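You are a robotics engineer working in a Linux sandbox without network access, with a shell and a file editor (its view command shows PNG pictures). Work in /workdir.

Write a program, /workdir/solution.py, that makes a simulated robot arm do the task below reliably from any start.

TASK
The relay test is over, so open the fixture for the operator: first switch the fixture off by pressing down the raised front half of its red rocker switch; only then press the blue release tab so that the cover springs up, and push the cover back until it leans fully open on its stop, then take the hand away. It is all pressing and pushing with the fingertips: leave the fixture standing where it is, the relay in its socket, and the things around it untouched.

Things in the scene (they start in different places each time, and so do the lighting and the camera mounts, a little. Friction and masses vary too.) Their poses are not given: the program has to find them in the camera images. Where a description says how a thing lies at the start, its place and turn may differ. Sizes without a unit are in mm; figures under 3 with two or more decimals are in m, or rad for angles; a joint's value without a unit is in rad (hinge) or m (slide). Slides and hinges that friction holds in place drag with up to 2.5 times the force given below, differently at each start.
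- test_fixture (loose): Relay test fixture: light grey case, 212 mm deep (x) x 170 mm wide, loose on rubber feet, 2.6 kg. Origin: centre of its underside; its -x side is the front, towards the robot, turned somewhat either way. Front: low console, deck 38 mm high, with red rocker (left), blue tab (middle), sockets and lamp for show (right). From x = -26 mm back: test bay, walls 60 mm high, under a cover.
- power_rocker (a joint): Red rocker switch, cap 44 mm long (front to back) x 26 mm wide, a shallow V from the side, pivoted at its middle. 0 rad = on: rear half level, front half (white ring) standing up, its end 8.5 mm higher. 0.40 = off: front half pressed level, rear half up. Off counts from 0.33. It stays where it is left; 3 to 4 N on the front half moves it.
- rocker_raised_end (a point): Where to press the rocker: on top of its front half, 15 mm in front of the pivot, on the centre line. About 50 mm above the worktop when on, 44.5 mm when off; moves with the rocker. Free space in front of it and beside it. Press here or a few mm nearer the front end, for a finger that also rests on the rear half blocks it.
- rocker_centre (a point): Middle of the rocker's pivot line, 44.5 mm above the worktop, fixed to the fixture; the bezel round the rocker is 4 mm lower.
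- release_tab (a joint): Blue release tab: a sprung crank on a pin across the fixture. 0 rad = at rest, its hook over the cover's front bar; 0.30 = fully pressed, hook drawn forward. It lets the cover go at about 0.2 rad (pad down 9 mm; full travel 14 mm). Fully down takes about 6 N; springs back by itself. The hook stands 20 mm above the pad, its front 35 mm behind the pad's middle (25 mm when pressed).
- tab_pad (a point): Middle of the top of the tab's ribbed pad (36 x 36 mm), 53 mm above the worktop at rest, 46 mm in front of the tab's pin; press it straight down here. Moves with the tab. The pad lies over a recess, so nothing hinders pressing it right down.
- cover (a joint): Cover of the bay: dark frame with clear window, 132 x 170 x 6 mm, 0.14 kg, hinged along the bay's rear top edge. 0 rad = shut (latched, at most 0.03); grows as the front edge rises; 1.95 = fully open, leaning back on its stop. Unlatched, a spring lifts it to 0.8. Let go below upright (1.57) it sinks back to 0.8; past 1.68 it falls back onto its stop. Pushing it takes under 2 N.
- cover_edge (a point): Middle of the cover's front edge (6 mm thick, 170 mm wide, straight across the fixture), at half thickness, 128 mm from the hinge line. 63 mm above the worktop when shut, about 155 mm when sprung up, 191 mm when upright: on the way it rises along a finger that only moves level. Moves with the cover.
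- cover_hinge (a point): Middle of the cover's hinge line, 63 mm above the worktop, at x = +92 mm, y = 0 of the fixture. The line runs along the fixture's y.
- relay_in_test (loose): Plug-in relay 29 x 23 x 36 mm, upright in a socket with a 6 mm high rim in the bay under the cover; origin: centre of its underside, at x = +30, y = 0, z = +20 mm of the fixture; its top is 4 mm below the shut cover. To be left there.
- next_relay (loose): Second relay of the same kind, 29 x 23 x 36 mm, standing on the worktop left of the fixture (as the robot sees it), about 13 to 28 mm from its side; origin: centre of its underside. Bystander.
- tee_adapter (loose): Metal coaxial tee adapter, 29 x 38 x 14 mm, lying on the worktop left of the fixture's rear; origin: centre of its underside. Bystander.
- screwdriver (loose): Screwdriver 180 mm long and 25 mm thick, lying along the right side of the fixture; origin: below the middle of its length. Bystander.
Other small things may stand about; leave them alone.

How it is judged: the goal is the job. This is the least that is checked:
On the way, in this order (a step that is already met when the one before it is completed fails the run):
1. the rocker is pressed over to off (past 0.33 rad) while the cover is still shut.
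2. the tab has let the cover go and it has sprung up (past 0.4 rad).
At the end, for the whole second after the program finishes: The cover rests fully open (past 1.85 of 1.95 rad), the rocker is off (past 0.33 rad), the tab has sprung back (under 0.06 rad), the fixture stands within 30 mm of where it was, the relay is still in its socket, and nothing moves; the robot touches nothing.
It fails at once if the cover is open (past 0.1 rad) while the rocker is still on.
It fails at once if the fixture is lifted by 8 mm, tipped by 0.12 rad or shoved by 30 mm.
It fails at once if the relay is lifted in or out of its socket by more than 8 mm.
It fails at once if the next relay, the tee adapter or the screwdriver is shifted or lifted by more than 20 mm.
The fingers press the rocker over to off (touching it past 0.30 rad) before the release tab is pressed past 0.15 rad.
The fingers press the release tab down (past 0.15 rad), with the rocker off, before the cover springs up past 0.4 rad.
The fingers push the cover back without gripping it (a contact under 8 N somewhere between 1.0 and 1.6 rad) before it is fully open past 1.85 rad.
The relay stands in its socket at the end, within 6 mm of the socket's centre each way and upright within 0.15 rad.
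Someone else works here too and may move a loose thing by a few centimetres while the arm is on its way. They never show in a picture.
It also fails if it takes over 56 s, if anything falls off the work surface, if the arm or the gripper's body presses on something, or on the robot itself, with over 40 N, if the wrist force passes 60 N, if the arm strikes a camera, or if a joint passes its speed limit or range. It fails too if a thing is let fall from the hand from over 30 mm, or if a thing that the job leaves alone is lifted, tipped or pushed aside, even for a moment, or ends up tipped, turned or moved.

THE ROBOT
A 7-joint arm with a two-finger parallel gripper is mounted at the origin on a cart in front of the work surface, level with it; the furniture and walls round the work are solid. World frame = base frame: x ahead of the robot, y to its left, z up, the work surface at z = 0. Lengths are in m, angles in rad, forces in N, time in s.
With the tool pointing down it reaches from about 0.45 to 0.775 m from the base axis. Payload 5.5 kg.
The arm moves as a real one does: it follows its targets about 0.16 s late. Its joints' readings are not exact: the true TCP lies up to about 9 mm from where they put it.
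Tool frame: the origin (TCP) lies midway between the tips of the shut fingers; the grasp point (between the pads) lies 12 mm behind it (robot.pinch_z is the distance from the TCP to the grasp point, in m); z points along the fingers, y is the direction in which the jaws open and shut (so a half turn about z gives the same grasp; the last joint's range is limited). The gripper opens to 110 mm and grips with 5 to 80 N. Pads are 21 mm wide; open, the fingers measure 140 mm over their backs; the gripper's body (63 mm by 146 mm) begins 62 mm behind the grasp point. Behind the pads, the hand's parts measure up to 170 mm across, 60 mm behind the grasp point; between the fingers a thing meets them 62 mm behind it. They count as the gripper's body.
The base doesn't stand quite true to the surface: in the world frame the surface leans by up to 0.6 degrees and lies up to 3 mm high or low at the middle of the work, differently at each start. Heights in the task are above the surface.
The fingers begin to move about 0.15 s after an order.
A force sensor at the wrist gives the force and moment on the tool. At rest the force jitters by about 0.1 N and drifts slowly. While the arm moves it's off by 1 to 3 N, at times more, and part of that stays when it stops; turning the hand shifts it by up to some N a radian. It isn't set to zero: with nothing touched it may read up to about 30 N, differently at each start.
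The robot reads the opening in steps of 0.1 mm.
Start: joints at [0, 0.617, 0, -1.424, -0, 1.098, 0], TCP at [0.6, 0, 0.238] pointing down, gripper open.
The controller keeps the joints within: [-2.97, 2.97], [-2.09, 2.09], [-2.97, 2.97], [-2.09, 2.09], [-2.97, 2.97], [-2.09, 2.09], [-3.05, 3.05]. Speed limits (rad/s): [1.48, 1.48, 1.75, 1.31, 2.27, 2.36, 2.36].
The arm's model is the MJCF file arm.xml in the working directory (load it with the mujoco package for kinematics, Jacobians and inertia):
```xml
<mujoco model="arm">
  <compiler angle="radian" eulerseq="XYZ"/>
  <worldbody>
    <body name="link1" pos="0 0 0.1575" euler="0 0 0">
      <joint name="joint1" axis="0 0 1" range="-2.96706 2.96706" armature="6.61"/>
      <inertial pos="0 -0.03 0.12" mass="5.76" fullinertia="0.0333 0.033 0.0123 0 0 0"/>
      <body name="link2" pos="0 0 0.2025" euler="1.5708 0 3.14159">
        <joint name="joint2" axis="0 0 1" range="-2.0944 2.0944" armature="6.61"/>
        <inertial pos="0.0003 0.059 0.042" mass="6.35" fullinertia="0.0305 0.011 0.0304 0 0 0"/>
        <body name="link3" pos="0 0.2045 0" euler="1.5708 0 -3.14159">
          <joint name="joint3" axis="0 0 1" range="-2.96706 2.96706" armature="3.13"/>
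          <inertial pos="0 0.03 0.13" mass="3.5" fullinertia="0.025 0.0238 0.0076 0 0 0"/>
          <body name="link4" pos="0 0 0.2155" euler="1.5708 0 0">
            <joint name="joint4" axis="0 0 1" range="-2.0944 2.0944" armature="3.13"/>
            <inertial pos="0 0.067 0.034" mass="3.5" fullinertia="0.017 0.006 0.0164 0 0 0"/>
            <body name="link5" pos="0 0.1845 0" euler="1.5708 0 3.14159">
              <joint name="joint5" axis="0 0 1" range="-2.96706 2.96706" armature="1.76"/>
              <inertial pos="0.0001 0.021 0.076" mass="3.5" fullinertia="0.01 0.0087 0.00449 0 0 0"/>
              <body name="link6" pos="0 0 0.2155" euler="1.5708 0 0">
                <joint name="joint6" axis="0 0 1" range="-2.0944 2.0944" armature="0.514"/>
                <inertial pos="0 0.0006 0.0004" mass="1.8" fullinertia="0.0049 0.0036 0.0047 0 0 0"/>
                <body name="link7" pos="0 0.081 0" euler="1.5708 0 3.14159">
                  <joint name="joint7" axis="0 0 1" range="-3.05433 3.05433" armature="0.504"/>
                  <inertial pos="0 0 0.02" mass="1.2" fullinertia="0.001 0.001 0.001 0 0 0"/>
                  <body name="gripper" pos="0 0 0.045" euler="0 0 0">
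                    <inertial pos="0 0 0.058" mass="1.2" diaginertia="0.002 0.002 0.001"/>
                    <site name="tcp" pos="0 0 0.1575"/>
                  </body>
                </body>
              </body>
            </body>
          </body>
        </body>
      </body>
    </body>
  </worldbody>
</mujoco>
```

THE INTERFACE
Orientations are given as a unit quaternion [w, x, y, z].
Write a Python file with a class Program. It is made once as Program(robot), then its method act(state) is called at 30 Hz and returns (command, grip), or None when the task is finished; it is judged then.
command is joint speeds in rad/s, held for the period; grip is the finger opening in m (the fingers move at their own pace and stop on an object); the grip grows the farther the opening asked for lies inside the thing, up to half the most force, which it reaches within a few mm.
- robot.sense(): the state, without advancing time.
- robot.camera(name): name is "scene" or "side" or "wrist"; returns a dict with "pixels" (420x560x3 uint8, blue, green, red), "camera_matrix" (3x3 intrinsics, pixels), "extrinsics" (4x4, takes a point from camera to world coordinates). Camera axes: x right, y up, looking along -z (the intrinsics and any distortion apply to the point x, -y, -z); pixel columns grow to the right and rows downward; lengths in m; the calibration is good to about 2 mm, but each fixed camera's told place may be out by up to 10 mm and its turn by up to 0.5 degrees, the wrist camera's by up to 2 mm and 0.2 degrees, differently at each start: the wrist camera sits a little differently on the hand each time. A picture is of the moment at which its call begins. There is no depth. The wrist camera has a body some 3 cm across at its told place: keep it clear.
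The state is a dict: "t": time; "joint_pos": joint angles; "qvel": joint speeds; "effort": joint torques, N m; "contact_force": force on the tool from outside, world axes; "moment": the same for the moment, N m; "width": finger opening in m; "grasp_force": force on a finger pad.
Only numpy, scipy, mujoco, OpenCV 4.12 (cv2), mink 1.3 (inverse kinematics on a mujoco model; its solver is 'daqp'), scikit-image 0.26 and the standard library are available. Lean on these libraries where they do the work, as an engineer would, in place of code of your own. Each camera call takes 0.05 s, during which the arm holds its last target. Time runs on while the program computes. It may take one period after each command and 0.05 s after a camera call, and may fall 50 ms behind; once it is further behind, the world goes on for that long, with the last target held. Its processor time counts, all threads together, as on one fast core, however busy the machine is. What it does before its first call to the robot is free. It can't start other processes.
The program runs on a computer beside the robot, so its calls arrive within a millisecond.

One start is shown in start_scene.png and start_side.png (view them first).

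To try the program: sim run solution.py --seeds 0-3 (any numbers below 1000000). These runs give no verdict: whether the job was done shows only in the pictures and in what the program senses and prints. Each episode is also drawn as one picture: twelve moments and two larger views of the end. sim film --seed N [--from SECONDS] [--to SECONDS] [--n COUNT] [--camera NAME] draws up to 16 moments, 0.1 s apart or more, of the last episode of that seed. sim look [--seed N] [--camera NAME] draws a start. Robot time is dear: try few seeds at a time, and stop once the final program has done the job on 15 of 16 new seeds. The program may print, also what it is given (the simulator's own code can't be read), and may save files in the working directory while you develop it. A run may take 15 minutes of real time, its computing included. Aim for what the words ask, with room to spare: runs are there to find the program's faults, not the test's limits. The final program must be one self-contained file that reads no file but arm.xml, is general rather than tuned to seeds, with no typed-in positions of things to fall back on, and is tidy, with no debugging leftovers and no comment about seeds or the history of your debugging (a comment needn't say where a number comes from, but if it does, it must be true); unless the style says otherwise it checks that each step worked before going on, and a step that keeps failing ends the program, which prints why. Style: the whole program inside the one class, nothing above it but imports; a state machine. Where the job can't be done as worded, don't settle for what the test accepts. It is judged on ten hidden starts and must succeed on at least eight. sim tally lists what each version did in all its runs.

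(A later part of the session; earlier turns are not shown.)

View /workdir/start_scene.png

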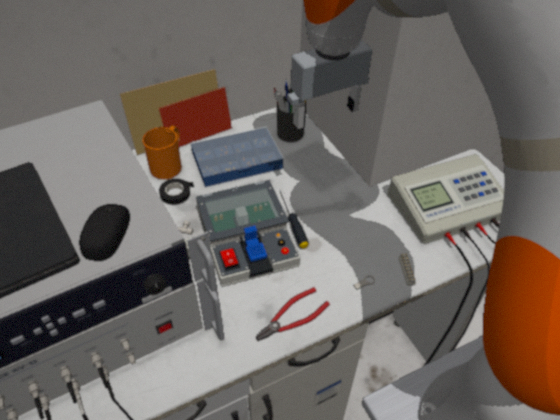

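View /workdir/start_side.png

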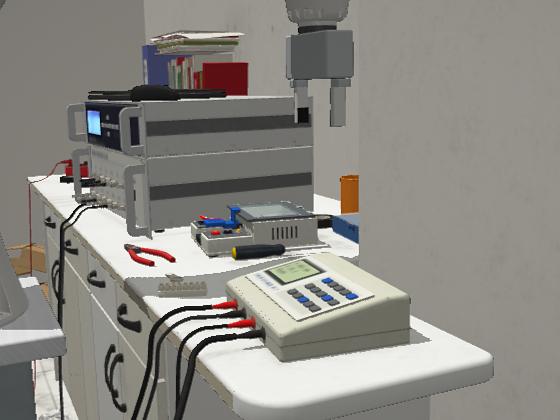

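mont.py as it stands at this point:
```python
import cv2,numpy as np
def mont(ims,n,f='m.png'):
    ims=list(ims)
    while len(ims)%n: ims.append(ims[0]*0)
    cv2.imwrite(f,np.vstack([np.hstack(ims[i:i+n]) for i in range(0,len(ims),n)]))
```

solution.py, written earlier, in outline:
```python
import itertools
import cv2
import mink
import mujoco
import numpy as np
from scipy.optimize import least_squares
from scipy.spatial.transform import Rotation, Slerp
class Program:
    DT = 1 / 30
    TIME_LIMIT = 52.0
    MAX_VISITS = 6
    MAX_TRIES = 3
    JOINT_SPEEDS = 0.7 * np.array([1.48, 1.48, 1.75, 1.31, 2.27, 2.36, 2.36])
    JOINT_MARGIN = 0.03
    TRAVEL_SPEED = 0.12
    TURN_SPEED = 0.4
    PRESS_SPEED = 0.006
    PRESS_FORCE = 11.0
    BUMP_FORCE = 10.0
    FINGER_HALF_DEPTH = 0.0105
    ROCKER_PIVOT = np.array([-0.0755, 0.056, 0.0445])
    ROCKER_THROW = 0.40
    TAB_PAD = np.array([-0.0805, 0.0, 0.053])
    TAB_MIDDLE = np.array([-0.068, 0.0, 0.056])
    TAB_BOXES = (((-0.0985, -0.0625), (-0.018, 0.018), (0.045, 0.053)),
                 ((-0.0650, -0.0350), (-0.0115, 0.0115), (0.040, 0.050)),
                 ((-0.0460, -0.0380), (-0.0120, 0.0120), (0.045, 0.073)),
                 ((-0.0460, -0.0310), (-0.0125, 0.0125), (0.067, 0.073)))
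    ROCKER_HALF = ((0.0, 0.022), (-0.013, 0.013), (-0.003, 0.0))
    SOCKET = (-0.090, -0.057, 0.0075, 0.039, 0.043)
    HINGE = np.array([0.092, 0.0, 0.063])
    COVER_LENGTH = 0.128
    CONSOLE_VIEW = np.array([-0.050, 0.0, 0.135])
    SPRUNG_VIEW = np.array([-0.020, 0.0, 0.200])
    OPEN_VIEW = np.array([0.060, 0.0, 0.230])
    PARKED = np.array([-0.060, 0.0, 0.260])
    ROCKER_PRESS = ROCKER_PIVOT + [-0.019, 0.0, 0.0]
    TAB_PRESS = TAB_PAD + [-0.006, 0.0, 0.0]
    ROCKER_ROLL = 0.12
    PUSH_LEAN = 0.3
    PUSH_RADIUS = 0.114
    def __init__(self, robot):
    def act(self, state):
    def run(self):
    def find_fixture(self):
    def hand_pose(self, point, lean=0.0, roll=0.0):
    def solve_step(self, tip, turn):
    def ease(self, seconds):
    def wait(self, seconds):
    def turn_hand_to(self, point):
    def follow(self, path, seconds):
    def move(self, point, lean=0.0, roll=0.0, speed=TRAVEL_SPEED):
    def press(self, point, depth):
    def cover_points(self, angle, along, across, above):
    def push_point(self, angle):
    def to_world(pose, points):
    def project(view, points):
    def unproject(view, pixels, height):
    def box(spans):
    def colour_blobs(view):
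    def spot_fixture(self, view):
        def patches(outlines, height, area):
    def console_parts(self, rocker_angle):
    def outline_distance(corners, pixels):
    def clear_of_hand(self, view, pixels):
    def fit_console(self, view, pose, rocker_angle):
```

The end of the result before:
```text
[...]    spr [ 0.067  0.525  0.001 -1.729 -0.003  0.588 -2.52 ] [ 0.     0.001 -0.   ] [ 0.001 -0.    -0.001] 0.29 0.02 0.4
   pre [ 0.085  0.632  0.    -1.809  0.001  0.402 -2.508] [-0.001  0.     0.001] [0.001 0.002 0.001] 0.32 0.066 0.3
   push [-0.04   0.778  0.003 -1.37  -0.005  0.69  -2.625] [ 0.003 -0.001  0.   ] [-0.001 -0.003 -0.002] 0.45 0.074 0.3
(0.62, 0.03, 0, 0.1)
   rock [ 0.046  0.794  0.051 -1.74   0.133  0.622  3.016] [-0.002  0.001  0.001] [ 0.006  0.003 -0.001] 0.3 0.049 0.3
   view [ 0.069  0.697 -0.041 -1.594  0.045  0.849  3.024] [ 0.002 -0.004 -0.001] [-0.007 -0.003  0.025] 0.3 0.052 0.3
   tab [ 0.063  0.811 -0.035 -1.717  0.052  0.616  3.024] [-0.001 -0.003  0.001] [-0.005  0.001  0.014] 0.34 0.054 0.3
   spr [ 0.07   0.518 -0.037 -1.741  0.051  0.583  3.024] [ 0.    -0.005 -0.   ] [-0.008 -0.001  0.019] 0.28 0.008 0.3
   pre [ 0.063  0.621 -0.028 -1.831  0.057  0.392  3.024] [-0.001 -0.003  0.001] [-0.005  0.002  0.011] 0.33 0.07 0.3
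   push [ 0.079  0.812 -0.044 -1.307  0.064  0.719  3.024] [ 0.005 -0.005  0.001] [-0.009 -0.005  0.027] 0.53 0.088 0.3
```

```bash
cd /workdir; cat solution.py devtail.py > dev.py; sim run dev.py --seeds 0
cat > show.py <<'E'
import pickle,glob,sys,cv2,numpy as np,mujoco
from mont import *
f=sys.argv[1] if len(sys.argv)>1 else sorted(glob.glob('d/r_*'))[-1]
S,L=pickle.load(open(f,'rb'))
mont([cv2.putText(s['pixels'].copy(),'%d t=%.1f'%(i,s['t']),(5,20),0,.6,(0,255,255),2) for i,s in enumerate(S)],3)
m=mujoco.MjModel.from_xml_path('arm.xml');d=mujoco.MjData(m)
def fk(q):
    d.qpos[:]=q;mujoco.mj_kinematics(m,d);return d.site_xpos[0].copy()
np.set_printoptions(precision=1,suppress=True)
F0=L[120][0]['contact_force']
for st,q,pose in L[::3]:
    if pose is None: continue
    z=fk(st['joint_pos'])[2]-pose[2]
    if z<.06: print('%.2f z %.1f cmd %.1f'%(st['t'],z*1000,(fk(q)[2]-pose[2])*1000),st['contact_force']-F0)
E
python3 show.py
```

View /workdir/m.png

```text
seed 0: ran (30.4 s, 0.05 s of it while the program computed)
  peaks (forces smoothed over 0.04 s; joint_speed as a share of its limit): {'wrist_N': 35.17, 'joint_speed': 0.7}
  printed:
    coarse [ 0.5932  0.0984  0.     -0.0927]
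    (array([ 0.5922,  0.1076,  0.0004, -0.1058]), np.float64(-0.001383051499614955), np.float64(0.9580645161290322), 310)
    (array([ 0.5921,  0.1076,  0.001 , -0.1035]), np.float64(0.024366745027587292), np.float64(0.9490445859872612), 314)
    (array([ 0.5941,  0.106 , -0.0043, -0.1063]), np.float64(0.0), np.float64(0.7878787878787878), 198)
    0.013000000000000001
    (array([ 0.5923,  0.1069,  0.0013, -0.1096]), np.float64(0.425100367620496), np.float64(0.9532710280373832), 321)
    (array([ 0.5924,  0.1065,  0.0009, -0.1096]), np.float64(0.4060445825134808), np.float64(0.9349593495934959), 246)
    0.0188
    (array([ 0.5923,  0.1071,  0.001 , -0.1077]), np.float64(0.4234277147990665), np.float64(0.946875), 320)
    (array([ 0.5924,  0.1075,  0.0007, -0.1099]), np.float64(0.4469810139511101), np.float64(0.9033232628398792), 331)
    d/r_17992161080.pkl
seed 0 drawn, picture: /workdir/pics/film_2_0.png
1 run
6.70 z 59.5 cmd 58.3 [ 0.6  0.2 -0.6]
6.80 z 58.8 cmd 57.7 [-0.1  0.2 -0.7]
6.90 z 58.2 cmd 57.1 [-0.3  0.2 -0.1]
7.00 z 57.6 cmd 56.5 [-0.1  0.5 -0.6]
7.10 z 57.0 cmd 55.9 [ 0.   0.4 -0.4]
7.20 z 56.4 cmd 55.3 [-0.1  0.3 -0.6]
7.30 z 55.8 cmd 54.7 [ 0.1  0.2 -0.9]
7.40 z 55.2 cmd 54.1 [ 0.   0.2 -0.4]
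7.50 z 54.6 cmd 53.5 [-0.1 -0.   1.7]
7.60 z 54.1 cmd 52.9 [-1.7 -0.2  6.2]
7.70 z 53.5 cmd 52.3 [-3.2  0.2  6.6]
7.80 z 52.9 cmd 51.7 [-4.4  0.8  7. ]
7.90 z 52.3 cmd 51.1 [-5.9  1.1  7.5]
8.00 z 51.6 cmd 50.5 [-6.1  0.4  7.1]
8.10 z 51.0 cmd 49.9 [-5.7  0.5  7.1]
8.20 z 50.4 cmd 49.3 [-6.   0.3  6.8]
8.30 z 49.8 cmd 48.7 [-5.5 -0.1  6.5]
8.40 z 49.2 cmd 48.1 [-5.7 -0.4  6.7]
8.50 z 48.6 cmd 47.5 [-6.1 -0.1  6.3]
8.60 z 48.0 cmd 46.9 [-6.2 -0.5  6.7]
8.70 z 47.4 cmd 46.3 [-6.8 -0.7  8. ]
8.80 z 46.8 cmd 45.7 [-7.  -0.6 10.1]
8.90 z 46.4 cmd 45.7 [-10.8  -2.1  23.6]
9.00 z 46.3 cmd 45.7 [-12.6  -2.8  29.9]
9.10 z 46.2 cmd 45.7 [-13.2  -2.8  31.6]
9.20 z 46.2 cmd 46.3 [-13.2  -3.   31.8]
9.30 z 46.4 cmd 48.0 [-11.9  -2.6  24.9]
9.40 z 47.0 cmd 50.6 [-4.1 -0.4  3.7]
9.50 z 48.7 cmd 53.9 [-0.2  0.  -1. ]
9.60 z 51.4 cmd 57.6 [ 0.9 -0.4  0. ]
9.70 z 54.7 cmd 61.3 [ 0.2  0.  -1. ]
9.80 z 58.3 cmd 64.6 [ 0.   0.2 -0.6]
13.60 z 59.6 cmd 57.6 [ 0.   0.1 -1. ]
13.70 z 58.3 cmd 57.0 [ 0.2 -0.2 -0.2]
13.80 z 57.6 cmd 56.4 [-0.1 -0.5  0.2]
13.90 z 56.9 cmd 55.8 [-0.1 -0.2  0.2]
14.00 z 56.3 cmd 55.2 [-0.   0.3  0.4]
14.10 z 55.7 cmd 54.6 [-0.2  0.3  0.5]
14.20 z 55.1 cmd 54.0 [0.1 0.2 0.2]
14.30 z 54.5 cmd 53.4 [0.1 0.3 0.1]
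14.40 z 53.9 cmd 52.8 [ 0.3 -0.3 -0. ]
14.50 z 53.3 cmd 52.2 [-1.4  0.6  2.3]
14.60 z 52.7 cmd 51.6 [-2.1  0.5  2.7]
14.70 z 52.1 cmd 51.0 [-2.1  0.3  2.8]
14.80 z 51.5 cmd 50.4 [-2.5  0.4  3.2]
14.90 z 50.9 cmd 49.8 [-3.5  0.3  3.4]
15.00 z 50.3 cmd 49.2 [-3.8  0.4  3.4]
15.10 z 49.7 cmd 48.6 [-3.7  1.   4.3]
15.20 z 49.1 cmd 48.0 [-4.   0.4  4.2]
15.30 z 48.5 cmd 47.4 [-4.8  0.7  4.2]
15.40 z 47.9 cmd 46.8 [-5.5  0.8  4.6]
15.50 z 47.3 cmd 46.2 [-5.5  0.6  4.6]
15.60 z 46.7 cmd 45.6 [-5.3  0.4  4.5]
15.70 z 46.1 cmd 45.0 [-5.2  0.9  4.2]
15.80 z 45.5 cmd 44.4 [-4.7  1.   3.3]
15.90 z 44.9 cmd 43.8 [-4.8  0.9  4.7]
16.00 z 44.3 cmd 43.2 [-5.4  1.1  5.3]
16.10 z 43.7 cmd 42.6 [-5.5  1.1  5.3]
16.20 z 43.1 cmd 42.0 [-6.1  0.9  5. ]
16.30 z 42.5 cmd 41.4 [-6.3  0.9  5.3]
16.40 z 41.9 cmd 40.8 [-7.1  0.9  5.7]
16.50 z 41.3 cmd 40.2 [-6.6  1.3  5.7]
16.60 z 40.7 cmd 39.6 [-6.9  1.1  6.3]
16.70 z 40.2 cmd 39.4 [-9.6  1.3 15.7]
16.80 z 39.8 cmd 39.4 [-11.2   1.1  22.4]
16.90 z 39.8 cmd 39.4 [-11.8   1.   24.4]
17.00 z 39.7 cmd 39.9 [-12.2   0.8  25. ]
17.10 z 39.9 cmd 42.3 [-11.4   1.   22. ]
17.20 z 40.8 cmd 46.6 [-6.6  0.6  4.6]
17.30 z 43.6 cmd 52.3 [-6.   1.   4.2]
17.40 z 48.1 cmd 58.9 [-0.6 -0.4  2.2]
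17.50 z 53.9 cmd 65.7 [0.9 0.3 0. ]
```

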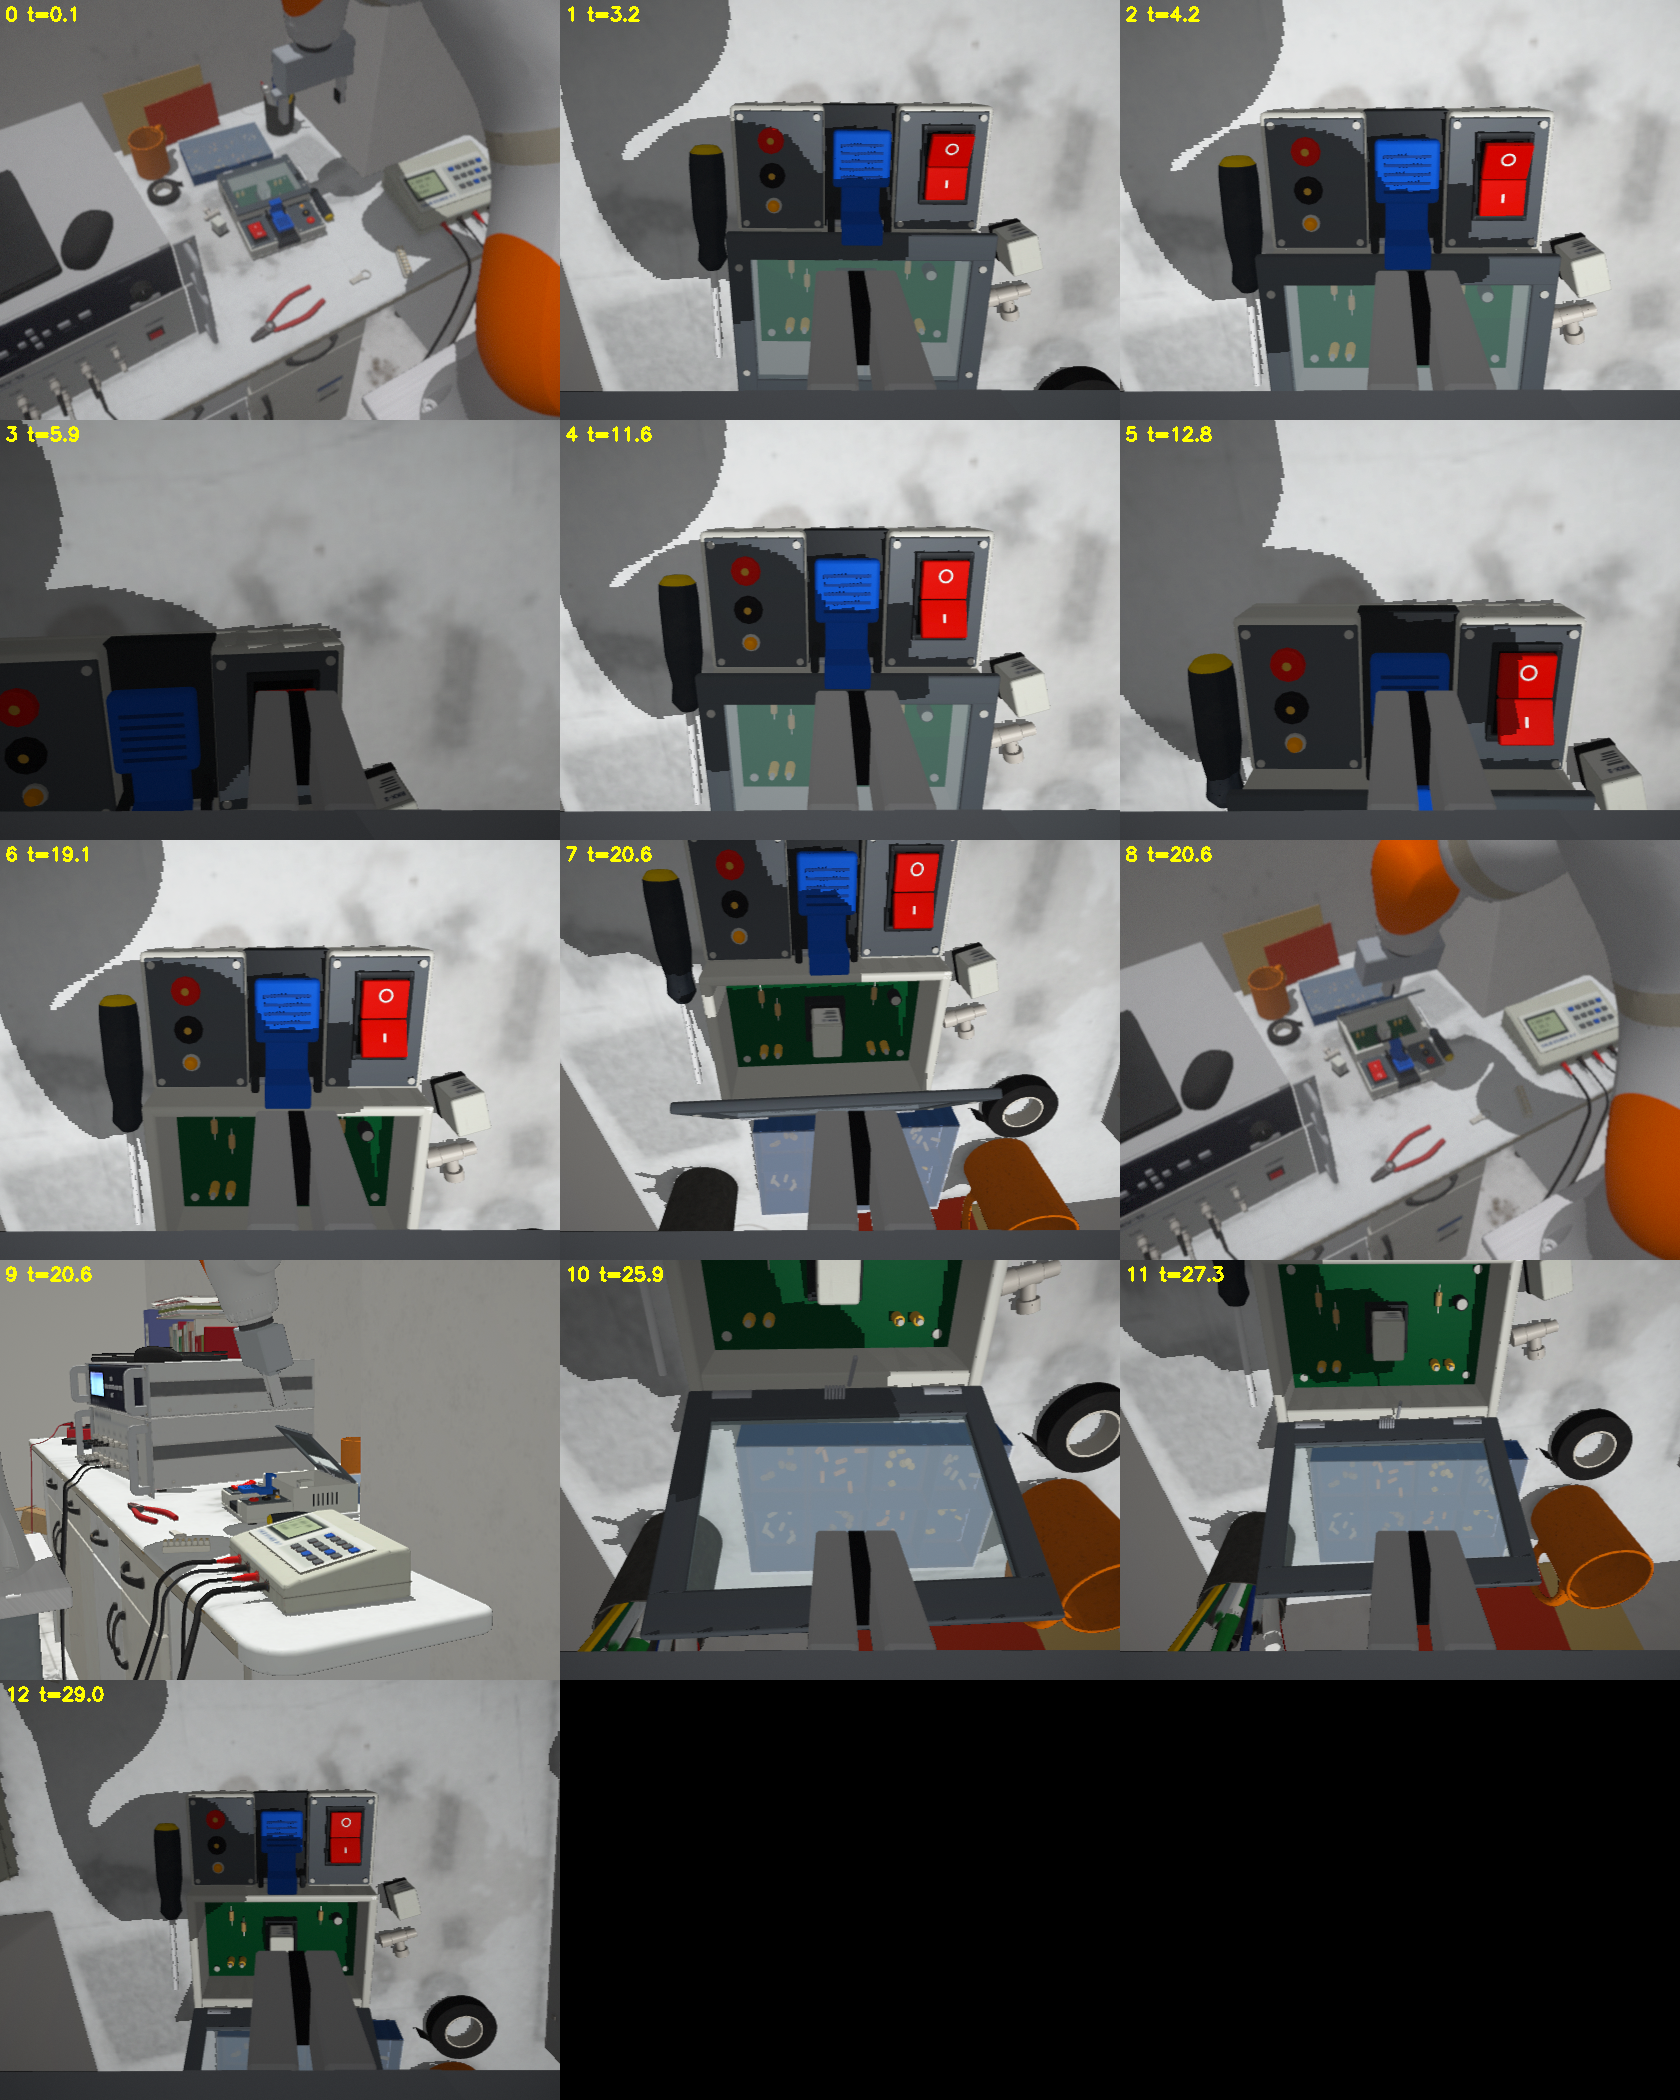

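```bash
cd /workdir; cat > cal.py <<'E'
import numpy as np,cv2,pickle,glob
from solution import Program
from scipy.optimize import least_squares
from mont import *
np.set_printoptions(precision=4,suppress=True,linewidth=160)
S,L=pickle.load(open(sorted(glob.glob('d/r_*'))[0],'rb'))
S0,_=pickle.load(open(sorted(glob.glob('d/ex*'))[0],'rb'))
p=Program(None)
V=[(S[i],a) for i,a in [(1,0),(2,0),(3,0),(4,.4),(5,.4),(6,.4),(7,.4),(12,.4)]]+[(S0[i],0) for i in (4,6)]
pose0=np.array([.5923,.1072,.001,-.106])
def dist(v,pose,a,O): return [np.min([p.outline_distance(p.project(v,p.to_world(pose,q)),px) for q in parts],axis=0) for parts,px in zip(p.console_parts(a),O)]
OO=[]
for v,a in V:
    O=[np.vstack(b) for b in p.colour_blobs(v)];O=[o[p.clear_of_hand(v,o)] for o in O];OO.append([o[d<8] for o,d in zip(O,dist(v,pose0,a,O))])
x0=np.array([-75.5,56,22,13,3, -90,-57,7.5,43, 18,18,45, 11.5,40,50, -46,12,73,-31,12.5])
def setp(x):
    x=x/1000
    p.ROCKER_PIVOT=np.array([x[0],x[1],.0445]);p.ROCKER_HALF=((0,x[2]),(-x[3],x[3]),(-x[4],0));p.SOCKET=(x[5],x[6],x[7],.039,x[8])
    p.TAB_BOXES=(((-.0805-x[9],-.0805+x[9]),(-x[10],x[10]),(x[11],.053)),((-.065,-.035),(-x[12],x[12]),(x[13],x[14])),((x[15],-.038),(-x[16],x[16]),(.045,x[17])),((x[15],x[18]),(-x[19],x[19]),(.067,x[17])))
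def f(z):
    setp(z[:20]);r=[]
    for k,((v,a),O) in enumerate(zip(V,OO)):
        pose=pose0+z[20:24]/[1e3,1e3,1e3,1e2] if k<8 else pose0+z[24:28]/[1e3,1e3,1e3,1e2]
        r+=dist(v,pose+np.r_[z[28+2*k:30+2*k]/1e3,0,0],a,O)
    return np.r_[np.concatenate(r),(z[:20]-x0)*.5,z[28:]*1]
z=least_squares(f,np.r_[x0,np.zeros(28)],loss='soft_l1',f_scale=.7,max_nfev=40);print(z.x.round(1),np.mean(abs(z.fun)<1))
setp(z.x[:20]);ims=[]
for (v,a),O in zip(V,OO):
    r=p.fit_console(v,pose0,.2);print(r)
    im=cv2.resize(v['pixels'],None,fx=3,fy=3,interpolation=cv2.INTER_CUBIC)
    for parts in p.console_parts(r[1]):
        for q in parts: cv2.polylines(im,[cv2.convexHull(((p.project(v,p.to_world(r[0],q))+.5)*3-.5).round().astype(np.int32))],True,(0,255,255))
    c=(p.project(v,p.to_world(r[0],np.array([-.07,0,.05])))*3).astype(int);x,y=np.clip(c[0]-450,0,780),np.clip(c[1]-220,0,820);ims.append(im[y:y+440,x:x+900])
mont(ims[1:9],2)
E
python3 cal.py
cat > cov.py <<'E'
import numpy as np,cv2,pickle,glob
from solution import Program
from mont import *
S,L=pickle.load(open(sorted(glob.glob('d/r_*'))[0],'rb'));p=Program(None);ims=[]
for i,a in [(2,0),(7,.8),(10,1.95),(11,1.95)]:
    v=S[i];im=cv2.resize(v['pixels'],None,fx=1.7,fy=1.7,interpolation=cv2.INTER_CUBIC)
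    for (a0,a1,w) in ((-.004,.128,.085),(.019,.110,.069)):
      for h in (-.003,.003):
        P=p.cover_points(a,np.array([a0,a1,a1,a0]),np.array([-w,-w,w,w]),h)
        cv2.polylines(im,[((p.project(v,p.to_world(v['pose'],P))+.5)*1.7).astype(np.int32)],True,(0,255,255) if h<0 else (255,0,255))
    ims.append(im)
mont(ims,2,'m2.png')
E
python3 cov.py
```

View /workdir/m.png

View /workdir/m2.png

```text
[-74.   56.7  22.1  13.    3.5 -90.3 -58.4   8.4  41.6  17.4  17.8  45.2  12.6  47.5  47.5 -44.6  12.2  72.4 -30.8  12.2  -0.1   0.9  -2.4   1.   -0.5   1.5
  -2.4   1.5  -0.1   0.3  -0.3   0.1   0.2  -0.4  -0.   -0.    0.6  -0.4  -0.1  -0.    0.    0.5  -0.3   0.4  -0.4   0.5   0.1   0.2] 0.9473684210526315
(array([ 0.5921,  0.1086, -0.0012, -0.0939]), np.float64(-0.017118009157278864), np.float64(1.0), 310)
(array([ 0.592 ,  0.1084, -0.0015, -0.0938]), np.float64(0.016912579380382056), np.float64(1.0), 314)
(array([ 0.5926,  0.1076, -0.0018, -0.0955]), np.float64(0.2), np.float64(0.9949494949494949), 198)
(array([ 0.5922,  0.108 , -0.0013, -0.098 ]), np.float64(0.3907298367201631), np.float64(1.0), 321)
(array([ 0.5927,  0.1074, -0.0011, -0.0992]), np.float64(0.39843971578496434), np.float64(1.0), 246)
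(array([ 0.5922,  0.1081, -0.0015, -0.0967]), np.float64(0.39190346882301824), np.float64(1.0), 320)
(array([ 0.5924,  0.1086, -0.0019, -0.097 ]), np.float64(0.40751578826229684), np.float64(1.0), 331)
(array([ 0.5922,  0.1088, -0.0028, -0.0939]), np.float64(0.38533631791768475), np.float64(1.0), 225)
(array([ 0.5907,  0.1091, -0.0028, -0.096 ]), np.float64(0.0162202369129344), np.float64(1.0), 193)
(array([ 0.5925,  0.1091, -0.0009, -0.0863]), np.float64(0.013348252049930561), np.float64(0.9194139194139194), 273)
```

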